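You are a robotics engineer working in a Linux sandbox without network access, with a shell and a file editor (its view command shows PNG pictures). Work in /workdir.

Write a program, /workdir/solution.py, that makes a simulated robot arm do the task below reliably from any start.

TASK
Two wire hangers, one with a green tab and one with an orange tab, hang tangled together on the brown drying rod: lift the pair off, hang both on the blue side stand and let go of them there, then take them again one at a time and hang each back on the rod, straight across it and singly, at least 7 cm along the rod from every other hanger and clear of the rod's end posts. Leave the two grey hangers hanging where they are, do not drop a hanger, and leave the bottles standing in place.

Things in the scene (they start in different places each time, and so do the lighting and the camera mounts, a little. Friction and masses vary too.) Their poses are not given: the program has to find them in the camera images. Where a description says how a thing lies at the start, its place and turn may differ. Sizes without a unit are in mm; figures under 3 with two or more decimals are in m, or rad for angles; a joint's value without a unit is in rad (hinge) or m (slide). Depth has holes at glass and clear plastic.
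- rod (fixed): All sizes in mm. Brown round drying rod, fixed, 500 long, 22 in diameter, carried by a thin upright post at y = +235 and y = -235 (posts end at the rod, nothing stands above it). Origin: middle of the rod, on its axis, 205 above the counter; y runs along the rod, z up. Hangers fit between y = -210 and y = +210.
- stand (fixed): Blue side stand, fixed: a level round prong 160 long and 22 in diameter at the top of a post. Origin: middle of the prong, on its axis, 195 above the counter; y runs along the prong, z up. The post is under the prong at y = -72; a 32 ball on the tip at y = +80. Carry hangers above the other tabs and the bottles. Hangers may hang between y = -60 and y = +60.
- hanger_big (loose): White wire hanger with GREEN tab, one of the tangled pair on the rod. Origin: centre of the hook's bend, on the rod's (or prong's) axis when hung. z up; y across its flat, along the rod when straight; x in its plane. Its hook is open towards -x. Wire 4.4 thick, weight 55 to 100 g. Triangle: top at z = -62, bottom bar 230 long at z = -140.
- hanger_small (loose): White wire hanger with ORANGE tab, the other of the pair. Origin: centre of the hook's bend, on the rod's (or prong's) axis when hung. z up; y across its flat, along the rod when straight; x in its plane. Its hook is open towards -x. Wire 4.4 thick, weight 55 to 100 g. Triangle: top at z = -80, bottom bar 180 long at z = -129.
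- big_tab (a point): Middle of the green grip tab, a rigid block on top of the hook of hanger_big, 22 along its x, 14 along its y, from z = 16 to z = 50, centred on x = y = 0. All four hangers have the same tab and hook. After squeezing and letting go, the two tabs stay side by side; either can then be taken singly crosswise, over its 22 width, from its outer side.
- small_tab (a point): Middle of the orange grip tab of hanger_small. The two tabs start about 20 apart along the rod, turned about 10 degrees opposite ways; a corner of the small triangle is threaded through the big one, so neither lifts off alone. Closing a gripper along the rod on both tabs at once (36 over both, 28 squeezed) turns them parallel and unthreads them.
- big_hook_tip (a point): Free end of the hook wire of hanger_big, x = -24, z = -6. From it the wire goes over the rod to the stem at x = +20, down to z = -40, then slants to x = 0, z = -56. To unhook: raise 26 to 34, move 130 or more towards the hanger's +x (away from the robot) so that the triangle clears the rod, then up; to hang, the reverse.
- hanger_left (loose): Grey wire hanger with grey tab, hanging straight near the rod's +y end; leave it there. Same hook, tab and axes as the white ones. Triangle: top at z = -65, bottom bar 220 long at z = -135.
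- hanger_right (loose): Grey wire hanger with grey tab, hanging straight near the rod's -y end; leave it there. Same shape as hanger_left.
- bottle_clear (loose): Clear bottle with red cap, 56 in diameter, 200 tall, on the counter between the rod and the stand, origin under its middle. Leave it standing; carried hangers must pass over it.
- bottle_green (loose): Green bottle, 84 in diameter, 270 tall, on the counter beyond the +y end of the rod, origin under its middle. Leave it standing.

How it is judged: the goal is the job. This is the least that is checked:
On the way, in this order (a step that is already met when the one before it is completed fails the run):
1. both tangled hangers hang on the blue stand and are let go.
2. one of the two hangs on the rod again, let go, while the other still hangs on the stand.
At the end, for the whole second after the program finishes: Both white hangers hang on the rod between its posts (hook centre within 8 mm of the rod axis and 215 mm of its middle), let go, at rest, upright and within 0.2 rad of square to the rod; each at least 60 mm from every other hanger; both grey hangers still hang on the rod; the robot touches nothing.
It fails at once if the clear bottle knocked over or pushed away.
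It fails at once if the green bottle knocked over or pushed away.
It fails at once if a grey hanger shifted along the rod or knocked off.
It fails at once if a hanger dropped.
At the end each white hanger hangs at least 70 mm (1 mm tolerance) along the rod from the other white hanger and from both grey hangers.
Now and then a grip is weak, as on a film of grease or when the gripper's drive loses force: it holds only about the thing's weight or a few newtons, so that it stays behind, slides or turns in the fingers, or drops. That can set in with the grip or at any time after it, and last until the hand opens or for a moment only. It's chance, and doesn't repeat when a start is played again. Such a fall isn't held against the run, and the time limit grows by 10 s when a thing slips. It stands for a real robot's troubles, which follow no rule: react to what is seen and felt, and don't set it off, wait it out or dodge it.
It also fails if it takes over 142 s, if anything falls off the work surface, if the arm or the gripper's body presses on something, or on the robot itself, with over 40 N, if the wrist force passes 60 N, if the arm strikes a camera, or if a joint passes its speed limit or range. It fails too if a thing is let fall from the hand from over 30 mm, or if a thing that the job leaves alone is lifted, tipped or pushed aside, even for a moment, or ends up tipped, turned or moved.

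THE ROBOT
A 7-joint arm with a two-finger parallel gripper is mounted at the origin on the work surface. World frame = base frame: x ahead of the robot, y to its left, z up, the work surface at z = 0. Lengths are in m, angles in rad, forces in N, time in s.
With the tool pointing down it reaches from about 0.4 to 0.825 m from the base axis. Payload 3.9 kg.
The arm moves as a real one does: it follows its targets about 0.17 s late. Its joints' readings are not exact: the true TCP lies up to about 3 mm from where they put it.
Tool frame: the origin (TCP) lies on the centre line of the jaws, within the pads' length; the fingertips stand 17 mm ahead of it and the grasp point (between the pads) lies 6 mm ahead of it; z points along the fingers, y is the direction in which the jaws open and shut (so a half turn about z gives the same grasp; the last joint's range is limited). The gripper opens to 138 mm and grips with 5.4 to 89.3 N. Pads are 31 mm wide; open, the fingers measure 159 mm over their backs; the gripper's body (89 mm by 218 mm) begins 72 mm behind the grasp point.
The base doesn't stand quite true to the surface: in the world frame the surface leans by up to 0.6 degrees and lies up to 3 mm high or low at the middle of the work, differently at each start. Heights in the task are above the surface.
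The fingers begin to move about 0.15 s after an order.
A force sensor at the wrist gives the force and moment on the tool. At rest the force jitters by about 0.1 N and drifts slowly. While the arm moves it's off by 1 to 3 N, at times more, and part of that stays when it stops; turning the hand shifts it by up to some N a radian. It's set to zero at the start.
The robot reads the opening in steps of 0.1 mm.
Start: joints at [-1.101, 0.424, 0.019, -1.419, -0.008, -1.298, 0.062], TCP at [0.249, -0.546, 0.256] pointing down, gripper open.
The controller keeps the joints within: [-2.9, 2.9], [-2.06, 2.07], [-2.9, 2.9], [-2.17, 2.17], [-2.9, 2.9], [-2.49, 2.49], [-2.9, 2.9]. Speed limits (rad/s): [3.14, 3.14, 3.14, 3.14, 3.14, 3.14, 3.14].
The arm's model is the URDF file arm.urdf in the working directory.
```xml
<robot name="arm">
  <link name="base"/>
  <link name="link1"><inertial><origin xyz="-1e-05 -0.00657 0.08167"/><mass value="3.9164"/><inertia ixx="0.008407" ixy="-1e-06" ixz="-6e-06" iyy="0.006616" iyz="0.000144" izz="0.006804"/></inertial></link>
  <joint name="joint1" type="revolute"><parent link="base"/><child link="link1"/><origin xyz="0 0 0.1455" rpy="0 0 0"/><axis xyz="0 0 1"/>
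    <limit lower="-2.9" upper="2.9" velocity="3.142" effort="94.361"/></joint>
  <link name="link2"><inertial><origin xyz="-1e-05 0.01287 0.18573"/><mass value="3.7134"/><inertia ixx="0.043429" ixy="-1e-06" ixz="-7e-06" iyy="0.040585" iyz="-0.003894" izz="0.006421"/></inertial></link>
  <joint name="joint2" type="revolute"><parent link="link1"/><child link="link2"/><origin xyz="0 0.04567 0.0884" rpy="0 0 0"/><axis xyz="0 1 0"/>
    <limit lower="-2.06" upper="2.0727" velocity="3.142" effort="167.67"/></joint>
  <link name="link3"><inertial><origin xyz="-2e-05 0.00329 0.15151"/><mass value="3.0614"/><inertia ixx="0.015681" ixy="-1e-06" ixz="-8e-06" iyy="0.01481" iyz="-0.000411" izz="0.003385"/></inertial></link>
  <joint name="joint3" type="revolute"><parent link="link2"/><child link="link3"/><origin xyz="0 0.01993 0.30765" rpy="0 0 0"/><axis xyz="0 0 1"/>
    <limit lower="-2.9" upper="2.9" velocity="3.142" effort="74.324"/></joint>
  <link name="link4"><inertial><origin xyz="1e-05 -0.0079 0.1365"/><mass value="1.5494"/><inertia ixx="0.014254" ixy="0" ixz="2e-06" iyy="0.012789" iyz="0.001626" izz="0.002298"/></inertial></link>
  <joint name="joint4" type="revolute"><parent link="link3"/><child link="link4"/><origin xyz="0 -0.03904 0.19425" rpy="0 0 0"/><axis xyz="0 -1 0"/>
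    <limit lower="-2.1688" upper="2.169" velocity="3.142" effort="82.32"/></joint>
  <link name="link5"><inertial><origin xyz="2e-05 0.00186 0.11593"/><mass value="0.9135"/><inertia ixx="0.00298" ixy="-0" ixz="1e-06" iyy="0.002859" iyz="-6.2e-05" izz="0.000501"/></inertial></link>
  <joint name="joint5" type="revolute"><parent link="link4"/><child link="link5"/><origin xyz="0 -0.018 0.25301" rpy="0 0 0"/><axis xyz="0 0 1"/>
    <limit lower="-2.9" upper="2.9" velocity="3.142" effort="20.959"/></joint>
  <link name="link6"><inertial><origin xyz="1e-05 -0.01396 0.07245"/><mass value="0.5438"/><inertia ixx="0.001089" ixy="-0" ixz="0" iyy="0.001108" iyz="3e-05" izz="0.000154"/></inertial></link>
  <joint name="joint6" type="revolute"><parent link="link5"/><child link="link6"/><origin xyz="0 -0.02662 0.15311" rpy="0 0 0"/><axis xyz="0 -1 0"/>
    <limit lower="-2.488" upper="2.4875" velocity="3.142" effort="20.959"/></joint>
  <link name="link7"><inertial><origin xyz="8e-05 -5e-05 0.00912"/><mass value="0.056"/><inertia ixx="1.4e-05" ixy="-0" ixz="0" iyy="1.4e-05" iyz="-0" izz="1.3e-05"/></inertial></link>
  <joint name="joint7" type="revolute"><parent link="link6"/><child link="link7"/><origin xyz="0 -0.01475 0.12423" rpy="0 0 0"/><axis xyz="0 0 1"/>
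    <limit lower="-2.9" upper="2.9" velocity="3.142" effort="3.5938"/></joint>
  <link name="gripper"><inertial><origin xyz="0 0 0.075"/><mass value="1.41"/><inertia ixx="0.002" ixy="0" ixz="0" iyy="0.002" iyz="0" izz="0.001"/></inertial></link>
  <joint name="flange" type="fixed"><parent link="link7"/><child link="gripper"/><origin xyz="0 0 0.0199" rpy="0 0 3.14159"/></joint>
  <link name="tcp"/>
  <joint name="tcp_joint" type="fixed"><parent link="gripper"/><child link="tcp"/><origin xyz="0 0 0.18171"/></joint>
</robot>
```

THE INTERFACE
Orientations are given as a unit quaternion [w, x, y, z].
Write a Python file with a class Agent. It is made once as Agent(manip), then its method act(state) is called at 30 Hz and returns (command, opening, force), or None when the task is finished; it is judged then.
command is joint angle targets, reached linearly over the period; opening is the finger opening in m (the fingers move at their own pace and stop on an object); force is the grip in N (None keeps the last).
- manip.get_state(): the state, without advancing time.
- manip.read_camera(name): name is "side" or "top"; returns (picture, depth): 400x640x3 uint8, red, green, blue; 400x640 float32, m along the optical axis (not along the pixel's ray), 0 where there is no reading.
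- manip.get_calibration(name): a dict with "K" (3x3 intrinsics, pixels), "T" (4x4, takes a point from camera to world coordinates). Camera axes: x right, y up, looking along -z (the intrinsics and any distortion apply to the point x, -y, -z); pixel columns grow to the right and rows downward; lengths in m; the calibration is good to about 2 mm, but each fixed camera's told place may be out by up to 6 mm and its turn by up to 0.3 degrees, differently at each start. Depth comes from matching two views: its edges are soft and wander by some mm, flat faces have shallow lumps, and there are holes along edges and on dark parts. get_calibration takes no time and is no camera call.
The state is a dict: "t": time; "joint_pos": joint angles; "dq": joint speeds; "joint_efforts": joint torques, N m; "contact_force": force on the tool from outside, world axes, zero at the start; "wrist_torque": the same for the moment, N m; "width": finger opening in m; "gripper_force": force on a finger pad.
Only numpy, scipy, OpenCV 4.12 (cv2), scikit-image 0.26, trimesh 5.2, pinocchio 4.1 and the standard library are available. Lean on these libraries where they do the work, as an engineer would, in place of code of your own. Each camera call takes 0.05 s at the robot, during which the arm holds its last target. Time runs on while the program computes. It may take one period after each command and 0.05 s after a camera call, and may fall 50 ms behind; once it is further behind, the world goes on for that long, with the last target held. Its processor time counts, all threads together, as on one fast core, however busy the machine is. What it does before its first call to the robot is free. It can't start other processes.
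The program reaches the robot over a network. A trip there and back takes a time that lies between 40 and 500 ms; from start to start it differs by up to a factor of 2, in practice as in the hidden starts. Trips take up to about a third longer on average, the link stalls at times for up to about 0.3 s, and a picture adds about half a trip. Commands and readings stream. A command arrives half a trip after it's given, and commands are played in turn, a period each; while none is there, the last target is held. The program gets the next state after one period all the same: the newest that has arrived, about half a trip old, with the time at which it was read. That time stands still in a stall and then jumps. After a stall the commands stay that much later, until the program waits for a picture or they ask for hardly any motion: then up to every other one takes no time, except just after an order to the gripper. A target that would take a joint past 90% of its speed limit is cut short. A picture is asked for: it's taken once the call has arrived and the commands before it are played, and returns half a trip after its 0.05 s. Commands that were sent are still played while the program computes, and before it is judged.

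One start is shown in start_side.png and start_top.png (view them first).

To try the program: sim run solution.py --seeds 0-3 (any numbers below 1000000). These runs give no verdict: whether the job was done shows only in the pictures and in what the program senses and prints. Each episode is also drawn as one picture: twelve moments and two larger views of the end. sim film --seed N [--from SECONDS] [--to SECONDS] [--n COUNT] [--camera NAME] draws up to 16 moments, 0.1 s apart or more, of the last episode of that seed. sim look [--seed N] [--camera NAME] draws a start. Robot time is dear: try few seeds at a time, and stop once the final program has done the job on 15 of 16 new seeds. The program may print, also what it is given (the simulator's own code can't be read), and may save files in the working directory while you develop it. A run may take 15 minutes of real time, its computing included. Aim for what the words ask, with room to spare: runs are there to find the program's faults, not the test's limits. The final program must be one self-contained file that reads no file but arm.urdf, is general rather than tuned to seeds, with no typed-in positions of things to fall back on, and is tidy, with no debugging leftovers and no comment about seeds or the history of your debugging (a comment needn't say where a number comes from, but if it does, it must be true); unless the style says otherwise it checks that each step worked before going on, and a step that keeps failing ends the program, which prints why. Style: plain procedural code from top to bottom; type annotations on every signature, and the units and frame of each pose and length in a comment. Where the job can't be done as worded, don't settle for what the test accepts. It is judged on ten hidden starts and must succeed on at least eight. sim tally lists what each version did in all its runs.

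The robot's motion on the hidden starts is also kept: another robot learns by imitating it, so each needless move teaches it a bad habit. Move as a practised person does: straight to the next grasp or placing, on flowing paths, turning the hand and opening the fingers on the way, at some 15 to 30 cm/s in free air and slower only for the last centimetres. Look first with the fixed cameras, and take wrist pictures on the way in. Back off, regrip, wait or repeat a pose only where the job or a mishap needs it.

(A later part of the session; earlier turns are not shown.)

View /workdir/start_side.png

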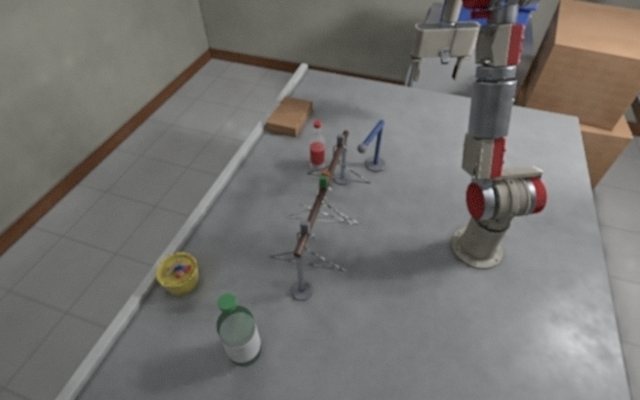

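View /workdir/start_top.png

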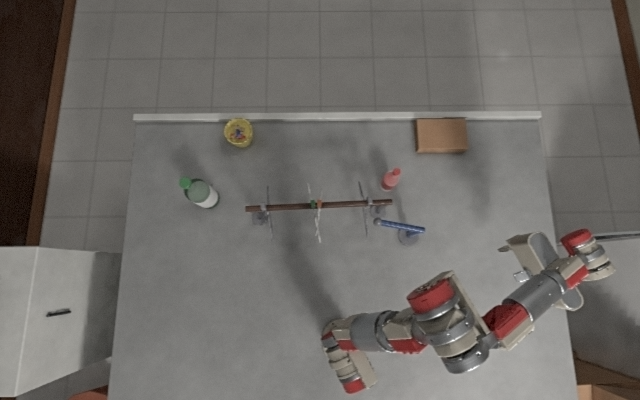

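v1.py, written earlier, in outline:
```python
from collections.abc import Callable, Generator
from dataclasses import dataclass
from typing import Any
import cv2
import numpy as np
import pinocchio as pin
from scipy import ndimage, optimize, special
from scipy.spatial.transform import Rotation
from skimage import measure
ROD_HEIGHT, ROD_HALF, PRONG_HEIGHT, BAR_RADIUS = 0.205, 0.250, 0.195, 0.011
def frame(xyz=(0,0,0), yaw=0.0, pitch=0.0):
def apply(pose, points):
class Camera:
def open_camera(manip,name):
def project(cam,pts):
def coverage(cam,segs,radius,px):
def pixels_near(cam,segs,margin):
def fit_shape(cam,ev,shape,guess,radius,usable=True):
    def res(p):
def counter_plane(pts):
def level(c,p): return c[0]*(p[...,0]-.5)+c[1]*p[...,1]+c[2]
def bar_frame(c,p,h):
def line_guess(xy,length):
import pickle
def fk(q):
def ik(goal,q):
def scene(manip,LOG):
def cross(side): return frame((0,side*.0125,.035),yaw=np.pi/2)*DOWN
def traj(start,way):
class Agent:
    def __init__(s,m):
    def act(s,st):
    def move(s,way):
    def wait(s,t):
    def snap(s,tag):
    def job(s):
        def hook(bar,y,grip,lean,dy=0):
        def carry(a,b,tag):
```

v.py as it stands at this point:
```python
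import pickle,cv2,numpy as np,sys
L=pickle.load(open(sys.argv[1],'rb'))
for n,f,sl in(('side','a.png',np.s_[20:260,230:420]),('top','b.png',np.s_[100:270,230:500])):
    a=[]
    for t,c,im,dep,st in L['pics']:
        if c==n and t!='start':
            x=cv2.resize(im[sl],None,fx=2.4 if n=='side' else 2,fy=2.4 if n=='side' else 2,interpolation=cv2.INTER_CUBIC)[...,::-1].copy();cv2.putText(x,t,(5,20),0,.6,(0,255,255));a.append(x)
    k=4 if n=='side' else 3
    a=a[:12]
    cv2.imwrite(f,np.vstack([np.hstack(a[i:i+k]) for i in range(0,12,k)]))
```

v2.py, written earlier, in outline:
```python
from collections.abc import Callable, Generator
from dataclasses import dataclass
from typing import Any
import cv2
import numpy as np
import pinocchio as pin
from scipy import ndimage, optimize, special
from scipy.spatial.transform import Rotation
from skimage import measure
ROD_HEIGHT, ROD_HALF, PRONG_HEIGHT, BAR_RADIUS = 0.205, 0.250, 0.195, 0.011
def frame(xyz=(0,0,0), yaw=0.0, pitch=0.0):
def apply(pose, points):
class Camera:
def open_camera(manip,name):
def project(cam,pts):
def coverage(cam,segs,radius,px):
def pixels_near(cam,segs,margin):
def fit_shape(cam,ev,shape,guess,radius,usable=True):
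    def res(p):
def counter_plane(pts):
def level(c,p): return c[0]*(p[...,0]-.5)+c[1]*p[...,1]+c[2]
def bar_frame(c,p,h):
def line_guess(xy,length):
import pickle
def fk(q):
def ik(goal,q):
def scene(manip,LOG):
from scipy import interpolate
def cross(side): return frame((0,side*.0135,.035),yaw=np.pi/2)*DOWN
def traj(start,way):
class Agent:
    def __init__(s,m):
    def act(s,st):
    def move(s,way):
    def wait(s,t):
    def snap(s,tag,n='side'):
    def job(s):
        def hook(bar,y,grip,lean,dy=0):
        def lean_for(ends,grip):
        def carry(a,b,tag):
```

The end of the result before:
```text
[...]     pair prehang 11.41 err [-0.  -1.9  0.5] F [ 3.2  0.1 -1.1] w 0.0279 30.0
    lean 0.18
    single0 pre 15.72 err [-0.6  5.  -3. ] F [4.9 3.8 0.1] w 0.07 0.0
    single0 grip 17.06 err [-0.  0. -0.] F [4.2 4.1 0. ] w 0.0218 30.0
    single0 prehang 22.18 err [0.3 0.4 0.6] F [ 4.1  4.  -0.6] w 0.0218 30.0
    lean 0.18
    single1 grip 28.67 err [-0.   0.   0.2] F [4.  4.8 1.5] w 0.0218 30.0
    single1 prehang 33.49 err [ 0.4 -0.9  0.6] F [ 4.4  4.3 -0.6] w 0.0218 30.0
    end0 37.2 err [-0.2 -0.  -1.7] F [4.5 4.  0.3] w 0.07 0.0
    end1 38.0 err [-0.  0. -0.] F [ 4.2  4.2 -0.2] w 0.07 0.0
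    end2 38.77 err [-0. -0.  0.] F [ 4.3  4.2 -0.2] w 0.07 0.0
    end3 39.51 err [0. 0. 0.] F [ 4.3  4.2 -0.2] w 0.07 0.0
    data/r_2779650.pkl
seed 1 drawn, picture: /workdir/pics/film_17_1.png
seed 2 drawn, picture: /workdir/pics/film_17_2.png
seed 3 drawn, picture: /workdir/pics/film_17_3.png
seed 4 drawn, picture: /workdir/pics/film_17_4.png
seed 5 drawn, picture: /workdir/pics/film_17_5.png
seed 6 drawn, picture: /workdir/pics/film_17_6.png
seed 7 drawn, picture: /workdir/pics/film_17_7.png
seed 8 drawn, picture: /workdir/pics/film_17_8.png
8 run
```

```bash
cd /workdir; cat > v.py <<'E'
import pickle,cv2,numpy as np,sys
from v1 import *
class M:
    def __init__(s,d): s.d=d
    def get_calibration(s,n): return s.d[n+'_cal']
rows=[]
for f in sys.argv[2:]:
    L=pickle.load(open(f'data/r_{f}.pkl','rb'));cam=open_camera(M(L),'side');a=[]
    for t,c,im,dep,st in L['pics']:
        if t=='start' or t in('end0','end1','end2'):continue
        p=fk(st['joint_pos']).translation-[0,0,.08 if t!='end3' else .16]
        uv=project(cam,p)[0]
        x=cv2.getRectSubPix(im,(84,110),(float(round(uv[0])),float(round(uv[1]))))
        x=cv2.resize(x,None,fx=2.9,fy=2.9,interpolation=cv2.INTER_CUBIC)[...,::-1].copy();cv2.putText(x,t,(5,20),0,.6,(0,255,255));a.append(x)
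    rows.append(np.hstack(a))
cv2.imwrite(sys.argv[1],np.vstack(rows))
E
python v.py a.png 2527532 2501164 2516921 2504676; python v.py b.png 2513671 2882145 2314747 2779650
```

View /workdir/a.png

View /workdir/b.png

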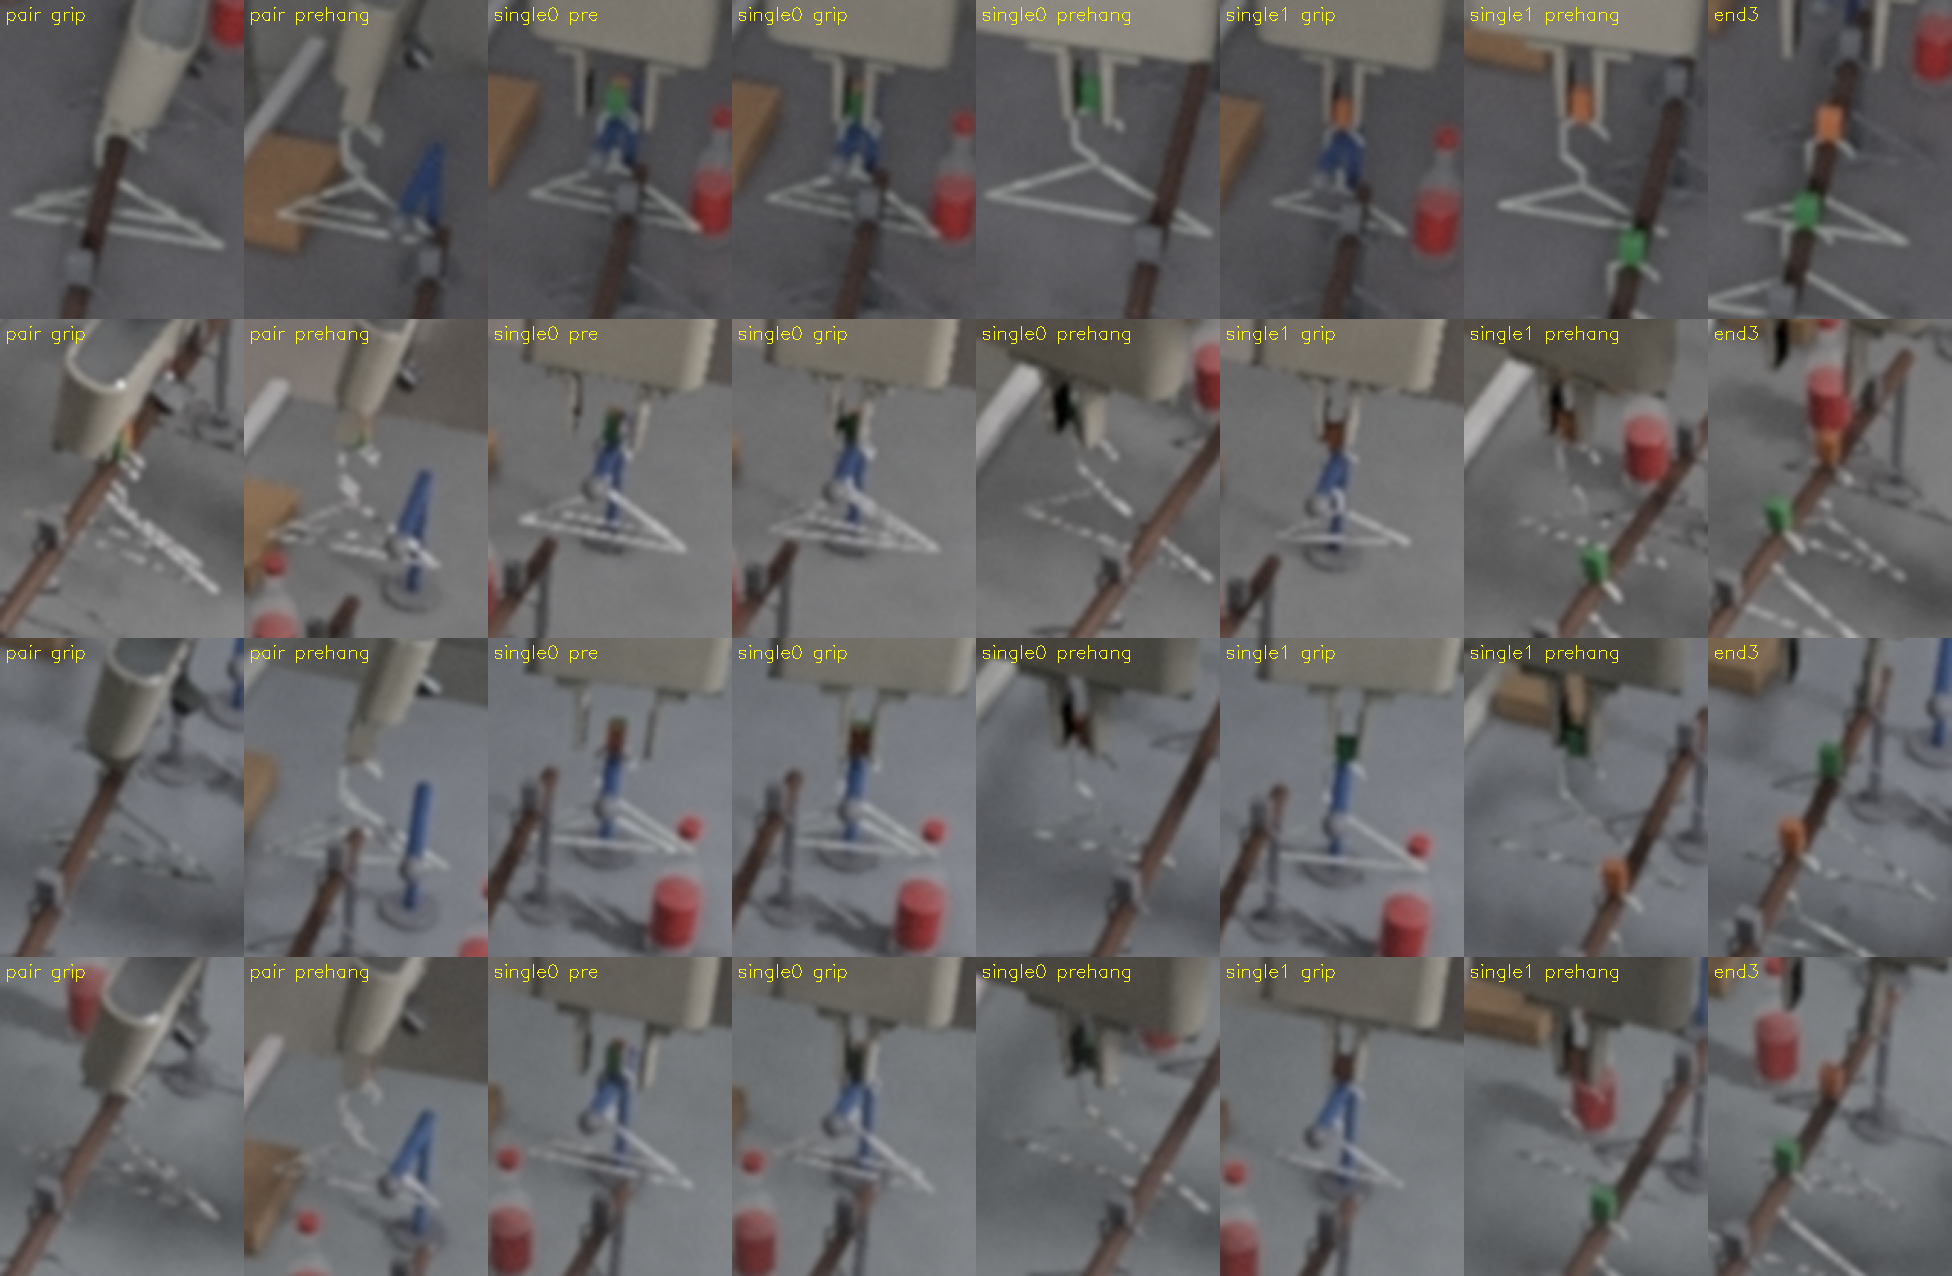

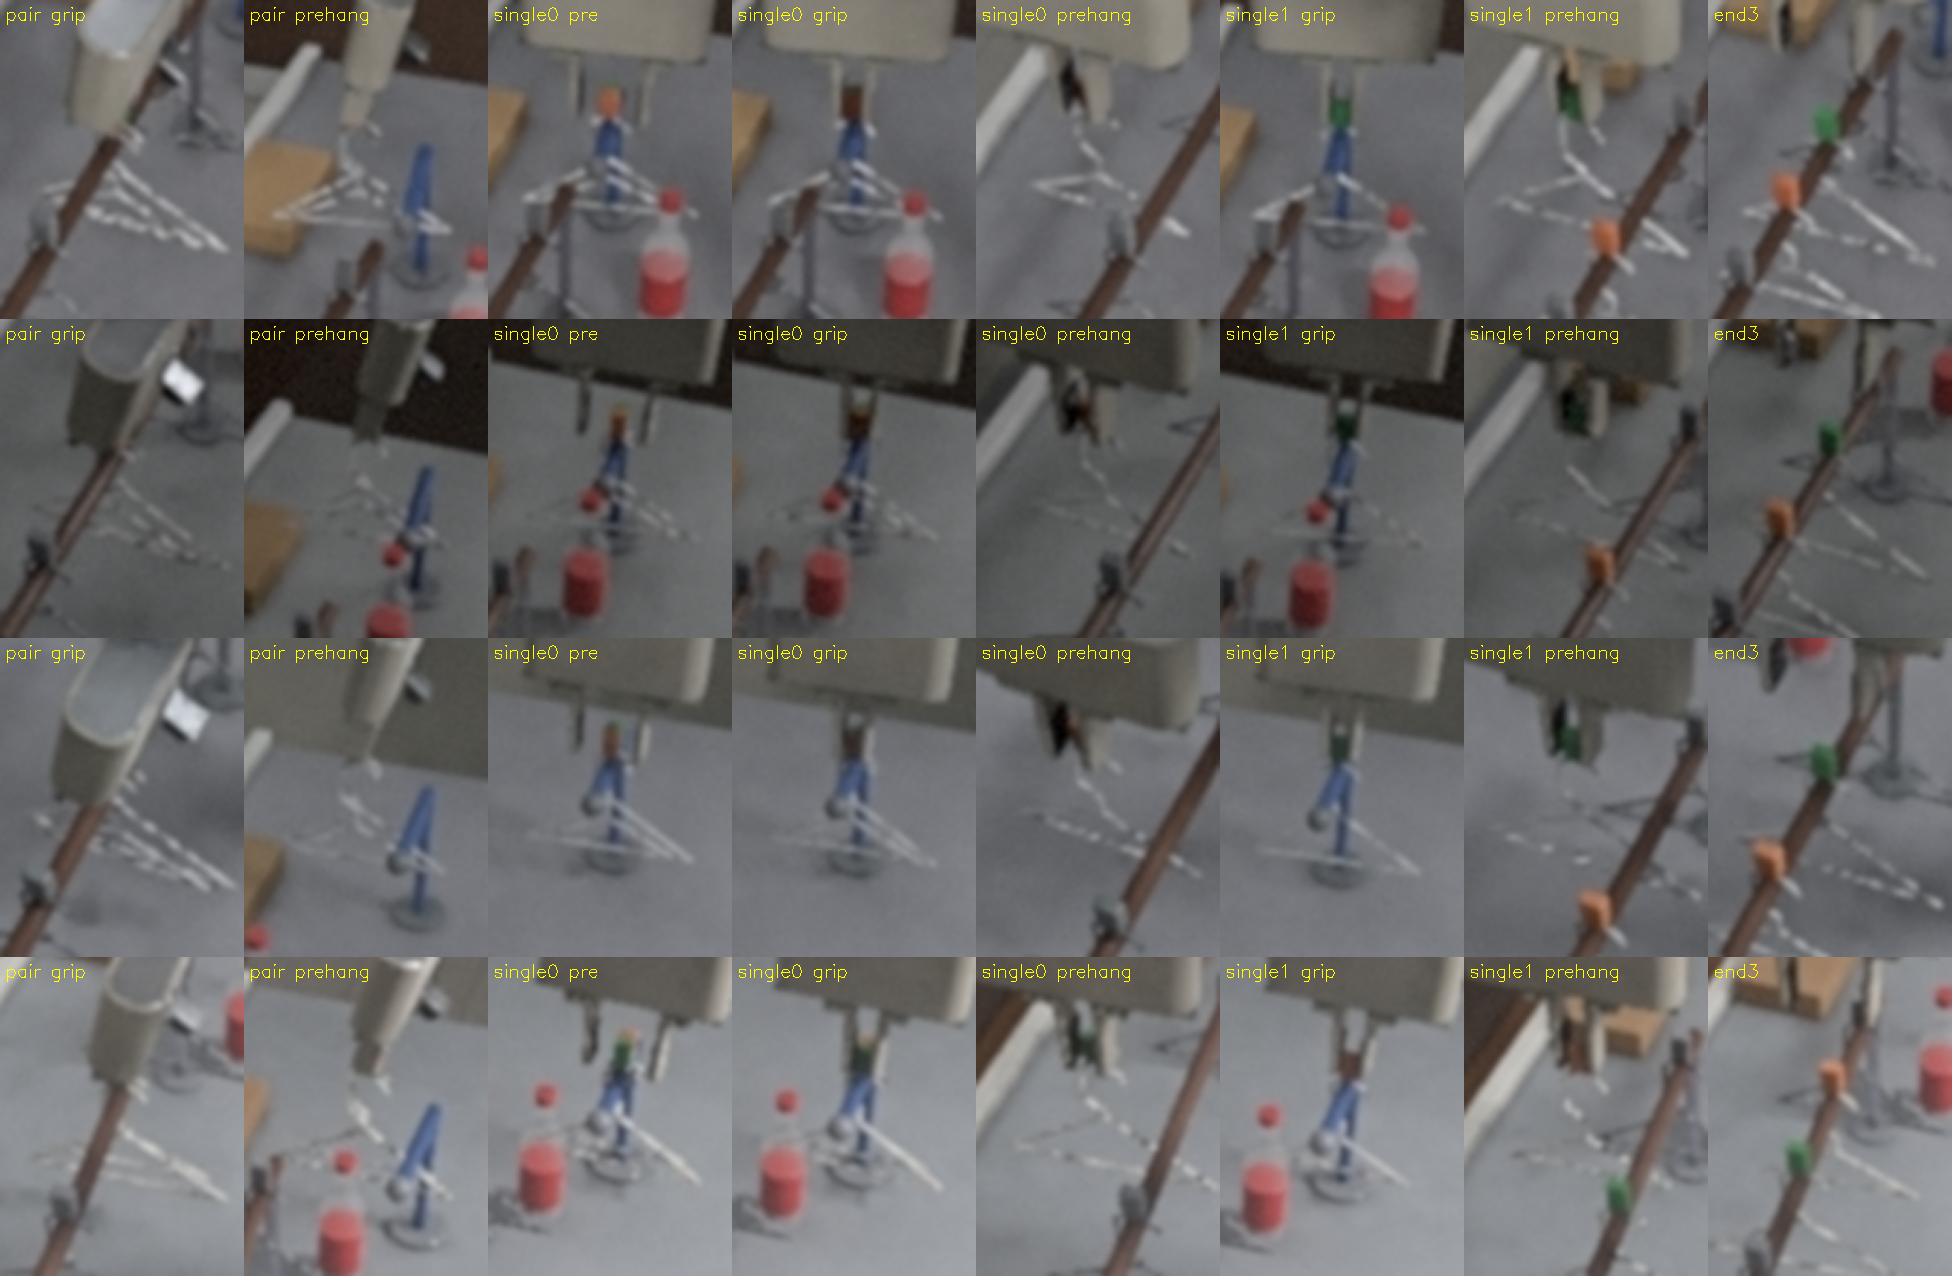

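```bash
cd /workdir; cat > w.py <<'E'
import pickle,cv2,numpy as np,sys,time
from v2 import *
np.set_printoptions(precision=1,suppress=True,linewidth=200)
class M:
    def __init__(s,d): s.d=d
    def get_calibration(s,n): return s.d[n+'_cal']
SH={'g':(-.062,.115,-.14),'o':(-.08,.09,-.129)}
def wire(k,y=0):
    t,h,b=SH[k]
    P=np.array([(.02,-.005),(.02,-.04),(0,-.056),(0,t),(h,b),(-h,b),(0,t)])
    s=np.r_[0,np.cumsum(np.linalg.norm(np.diff(P,axis=0),axis=1))];u=np.arange(0,s[-1],.005)
    return np.c_[np.interp(u,s,P[:,0]),u*0+y,np.interp(u,s,P[:,1])]
def ridge(im):
    g=cv2.GaussianBlur(im.min(-1).astype('f4'),(0,0),.6)
    th=cv2.morphologyEx(g,cv2.MORPH_TOPHAT,np.ones((4,4),'u1')) if 0 else g-ndimage.grey_opening(g,size=(5,5))
    return np.clip((th-2)/12,0,1)
def dridge(dep):
    c=ndimage.grey_opening(-np.where(dep>0,dep,.5),size=(7,7))
    return cv2.GaussianBlur(((-np.where(dep>0,dep,.5)-c)>.025).astype('f4'),(0,0),1)
def search(cam,ev,pose,pts):
    X=np.arange(-20,21,1.5)*1e-3;Z=np.arange(-36,20,1.5)*1e-3;A=np.arange(-.15,.151,.025)
    S=np.zeros((len(A),len(X),len(Z)))
    sh=np.stack(np.meshgrid(X,[0],Z,indexing='ij'),-1).reshape(-1,3)
    for i,a in enumerate(A):
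        p=apply(frame(pitch=a),pts)[None]+sh[:,None]
        uv=project(cam,apply(pose,p))[0].astype('f4')
        S[i]=cv2.remap(ev,uv[...,0],uv[...,1],cv2.INTER_LINEAR).mean(1).reshape(len(X),len(Z))
    i,j,k=np.unravel_index(S.argmax(),S.shape)
    far=(abs(Z-Z[k])>.0095)
    return np.array([X[j]*1e3,Z[k]*1e3,np.degrees(A[i])]),round(S.max(),2),round(S[:,:,far].max(),2)
if __name__=='__main__':
  rows=[]
  for f,near in zip('2527532 2501164 2516921 2504676 2513671 2882145 2314747 2779650'.split(),'ggogooog'):
    L=pickle.load(open(f'data/r_{f}.pkl','rb'));cam=open_camera(M(L),'side');far='o' if near=='g' else 'g'
    im0,dep0=L['pics'][1][2:4];r0=cv2.dilate(ridge(im0),np.ones((2,2)));d0=dridge(dep0);a=[]
    print(f)
    for t,c,im,dep,st in L['pics']:
        if t=='start' or t[:3]=='end' or t=='single0 grip':continue
        T=fk(st['joint_pos'])
        if t[:4]=='pair': pose=T*PAIR.inverse();pts=np.r_[wire(near,.007),wire(far,-.007)]
        elif t=='single0 pre': pose=pin.SE3(L['stand'])*frame((0,-.015,0));pts=np.r_[wire(near,.007),wire(far,-.007)]
        elif t[6]=='0': pose=T*cross(1).inverse();pts=wire(near)
        else: pose=T*cross(0).inverse();pts=wire(far)
        r,d=ridge(im),dridge(dep)
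        if t!='pair grip': r=np.clip(r-r0,0,1);d=np.clip(d-d0,0,1)
        print('  %-16s'%t,*search(cam,r,pose,pts),'|',*search(cam,d,pose,pts),'|',*search(cam,(r+.5*d)/1.5,pose,pts))
        uv=project(cam,pose.act(np.array([0,0,-.07])))[0]
        x=cv2.getRectSubPix((np.dstack([d*.8,r,r])*255).astype('u1'),(100,76),(float(round(uv[0])),float(round(uv[1]))))
        a.append(cv2.resize(x,None,fx=2.6,fy=2.6))
    rows.append(np.hstack(a))
  cv2.imwrite('a.png',np.vstack(rows))
E
python w.py
```

View /workdir/a.png

```text
2527532
  pair grip        [ 1. -3. -0.] 0.76 0.47 | [ 4.  -3.   1.4] 0.72 0.58 | [ 1. -3. -0.] 0.75 0.49
  pair prehang     [ 7.  -4.5 -0. ] 0.8 0.51 | [ 4.  -4.5 -0. ] 0.64 0.53 | [ 7.  -4.5 -0. ] 0.75 0.51
  single0 pre      [ 2.5  0.  -0. ] 0.71 0.43 | [ 2.5 -1.5  1.4] 0.39 0.3 | [ 1.  0. -0.] 0.6 0.38
  single0 prehang  [ 5.5  0.  -0. ] 0.83 0.52 | [ 4.  0. -0.] 0.77 0.55 | [ 5.5  0.  -0. ] 0.81 0.53
  single1 grip     [ 2.5 -1.5 -0. ] 0.66 0.37 | [ 7.  -3.   2.9] 0.46 0.33 | [ 2.5 -1.5 -0. ] 0.58 0.35
  single1 prehang  [ 2.5  1.5 -1.4] 0.83 0.54 | [ 5.5  0.  -0. ] 0.76 0.55 | [ 2.5  0.  -1.4] 0.81 0.55
2501164
  pair grip        [ -0.5 -13.5  -0. ] 0.56 0.47 | [  4.  -18.    2.9] 0.66 0.56 | [ -0.5 -15.   -0. ] 0.58 0.48
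  pair prehang     [10.  -7.5  1.4] 0.65 0.39 | [  8.5 -13.5  -0. ] 0.76 0.6 | [  8.5 -10.5  -0. ] 0.66 0.46
  single0 pre      [-6.5 -6.  -1.4] 0.64 0.48 | [  8.5 -10.5   1.4] 0.52 0.35 | [ 2.5 -7.5 -0. ] 0.59 0.41
  single0 prehang  [14.5 -9.   5.7] 0.52 0.37 | [ 10.  -13.5   2.9] 0.7 0.51 | [ 11.5 -10.5   4.3] 0.57 0.41
  single1 grip     [ 5.5 -9.   8.6] 0.69 0.41 | [  7.  -12.    8.6] 0.52 0.35 | [  5.5 -10.5   8.6] 0.63 0.41
  single1 prehang  [10.  -9.   5.7] 0.45 0.26 | [  5.5 -12.    4.3] 0.75 0.56 | [10.  -9.   5.7] 0.54 0.37
2516921
  pair grip        [-20.   -7.5  -0. ] 0.17 0.17 | [-0.5 -1.5 -0. ] 0.73 0.64 | [-0.5 -1.5 -0. ] 0.33 0.31
  pair prehang     [ 4.   4.5 -0. ] 0.49 0.35 | [8.5 3.  1.4] 0.5 0.4 | [ 4.   4.5 -0. ] 0.49 0.32
  single0 pre      [-5.   1.5 -1.4] 0.49 0.31 | [ 1.  0. -0.] 0.43 0.33 | [-0.5  1.5 -0. ] 0.46 0.31
  single0 prehang  [ 1.  -1.5  4.3] 0.22 0.14 | [ 7.  -4.5  1.4] 0.7 0.52 | [ 5.5 -1.5 -0. ] 0.37 0.27
  single1 grip     [-2.   1.5 -0. ] 0.52 0.32 | [2.5 0.  1.4] 0.38 0.26 | [-0.5  1.5 -0. ] 0.47 0.3
  single1 prehang  [10.  -3.   5.7] 0.21 0.16 | [ 7.  -3.   1.4] 0.73 0.53 | [ 7.  -1.5  1.4] 0.38 0.25
2504676
  pair grip        [-20.  -33.    5.7] 0.26 0.25 | [ 4.  -4.5  1.4] 0.75 0.6 | [ 2.5 -4.5 -0. ] 0.42 0.35
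  pair prehang     [ 8.5 -3.  -0. ] 0.46 0.29 | [13. -9. -0.] 0.7 0.58 | [ 8.5 -4.5 -0. ] 0.53 0.37
  single0 pre      [ 4.  -1.5  1.4] 0.52 0.41 | [11.5 -1.5  2.9] 0.45 0.34 | [ 4.  -1.5  1.4] 0.5 0.36
  single0 prehang  [-2.  -1.5 -2.9] 0.27 0.22 | [ 5.5 -7.5 -1.4] 0.73 0.54 | [-0.5 -4.5 -2.9] 0.39 0.28
  single1 grip     [-5.   0.  -1.4] 0.44 0.31 | [8.5 0.  1.4] 0.5 0.34 | [ 4.   1.5 -0. ] 0.45 0.34
  single1 prehang  [ 1.  -4.5 -8.6] 0.16 0.16 | [ 4.  -3.  -1.4] 0.64 0.51 | [ 2.5 -1.5 -1.4] 0.3 0.26
2513671
  pair grip        [ 1.  -3.   1.4] 0.65 0.5 | [ 2.5 -4.5  1.4] 0.76 0.66 | [ 2.5 -4.5  1.4] 0.68 0.54
  pair prehang     [ 7.  -1.5  1.4] 0.7 0.39 | [ 8.5 -3.   1.4] 0.67 0.51 | [ 7.  -1.5  1.4] 0.69 0.43
  single0 pre      [ 1. -3. -0.] 0.53 0.33 | [ 8.5 -3.   1.4] 0.36 0.25 | [ 1. -3. -0.] 0.47 0.29
  single0 prehang  [ 4.  -3.  -1.4] 0.6 0.49 | [ 2.5 -1.5 -2.9] 0.71 0.56 | [ 4.  -3.  -1.4] 0.63 0.52
  single1 grip     [ 1.  -1.5 -0. ] 0.59 0.36 | [-17.   -3.   -4.3] 0.32 0.23 | [ 1.  -1.5 -0. ] 0.49 0.31
  single1 prehang  [ 4.  0. -0.] 0.71 0.45 | [5.5 0.  1.4] 0.82 0.6 | [ 4.  0. -0.] 0.75 0.5
2882145
  pair grip        [ 5.5  7.5 -0. ] 0.33 0.31 | [ 5.5 -1.5  2.9] 0.77 0.63 | [5.5 0.  2.9] 0.45 0.4
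  pair prehang     [-3.5 16.5 -2.9] 0.2 0.17 | [-2.   9.   1.4] 0.67 0.53 | [-2.  10.5  1.4] 0.34 0.24
  single0 pre      [-3.5  3.   1.4] 0.26 0.16 | [-3.5  1.5 -0. ] 0.42 0.32 | [-6.5  3.  -0. ] 0.31 0.21
  single0 prehang  [1.  1.5 1.4] 0.33 0.22 | [-0.5 -3.  -1.4] 0.71 0.56 | [-0.5  0.  -0. ] 0.44 0.31
  single1 grip     [-5.   3.   2.9] 0.18 0.1 | [4.  0.  4.3] 0.44 0.3 | [4.  3.  4.3] 0.26 0.17
  single1 prehang  [ 2.5 12.  -1.4] 0.28 0.23 | [ 4.   4.5 -0. ] 0.78 0.57 | [ 1.   7.5 -0. ] 0.43 0.3
2314747
  pair grip        [ 5.5 -3.   1.4] 0.52 0.47 | [ 5.5 -7.5  1.4] 0.63 0.58 | [ 7.  -4.5  1.4] 0.55 0.5
  pair prehang     [ 5.5  6.  -0. ] 0.32 0.22 | [ 5.5  0.  -0. ] 0.52 0.4 | [ 5.5  4.5 -0. ] 0.37 0.27
  single0 pre      [-2.  -1.5 -0. ] 0.47 0.28 | [11.5 -4.5  2.9] 0.58 0.41 | [ 8.5 -1.5  2.9] 0.49 0.31
  single0 prehang  [ 5.5 -7.5  2.9] 0.45 0.34 | [  7.  -10.5  -1.4] 0.75 0.63 | [ 5.5 -7.5 -0. ] 0.53 0.39
  single1 grip     [ 4.  -1.5  1.4] 0.44 0.27 | [13.  -4.5  2.9] 0.49 0.33 | [10.  -1.5  2.9] 0.44 0.28
  single1 prehang  [-0.5 -4.5  4.3] 0.23 0.19 | [ 2.5 -4.5  1.4] 0.81 0.61 | [-0.5 -3.   1.4] 0.41 0.29
2779650
  pair grip        [-6.5  9.   1.4] 0.42 0.36 | [-0.5  3.   1.4] 0.72 0.58 | [-5.   6.   1.4] 0.5 0.4
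  pair prehang     [-8.   4.5  2.9] 0.36 0.33 | [-3.5 12.   1.4] 0.56 0.43 | [-8.   9.   1.4] 0.39 0.36
  single0 pre      [-12.5   6.   -0. ] 0.36 0.34 | [-2.  6. -0.] 0.45 0.36 | [-11.   6.  -0.] 0.37 0.33
  single0 prehang  [-2.   9.   1.4] 0.33 0.22 | [-0.5  6.  -0. ] 0.7 0.55 | [-3.5  7.5 -0. ] 0.45 0.31
  single1 grip     [-9.5  6.   1.4] 0.33 0.29 | [-3.5  6.  -0. ] 0.4 0.31 | [-3.5  7.5  1.4] 0.34 0.29
  single1 prehang  [-2.  9. -0.] 0.3 0.24 | [ 1.  10.5 -0. ] 0.7 0.53 | [-2.  10.5 -0. ] 0.43 0.32
```

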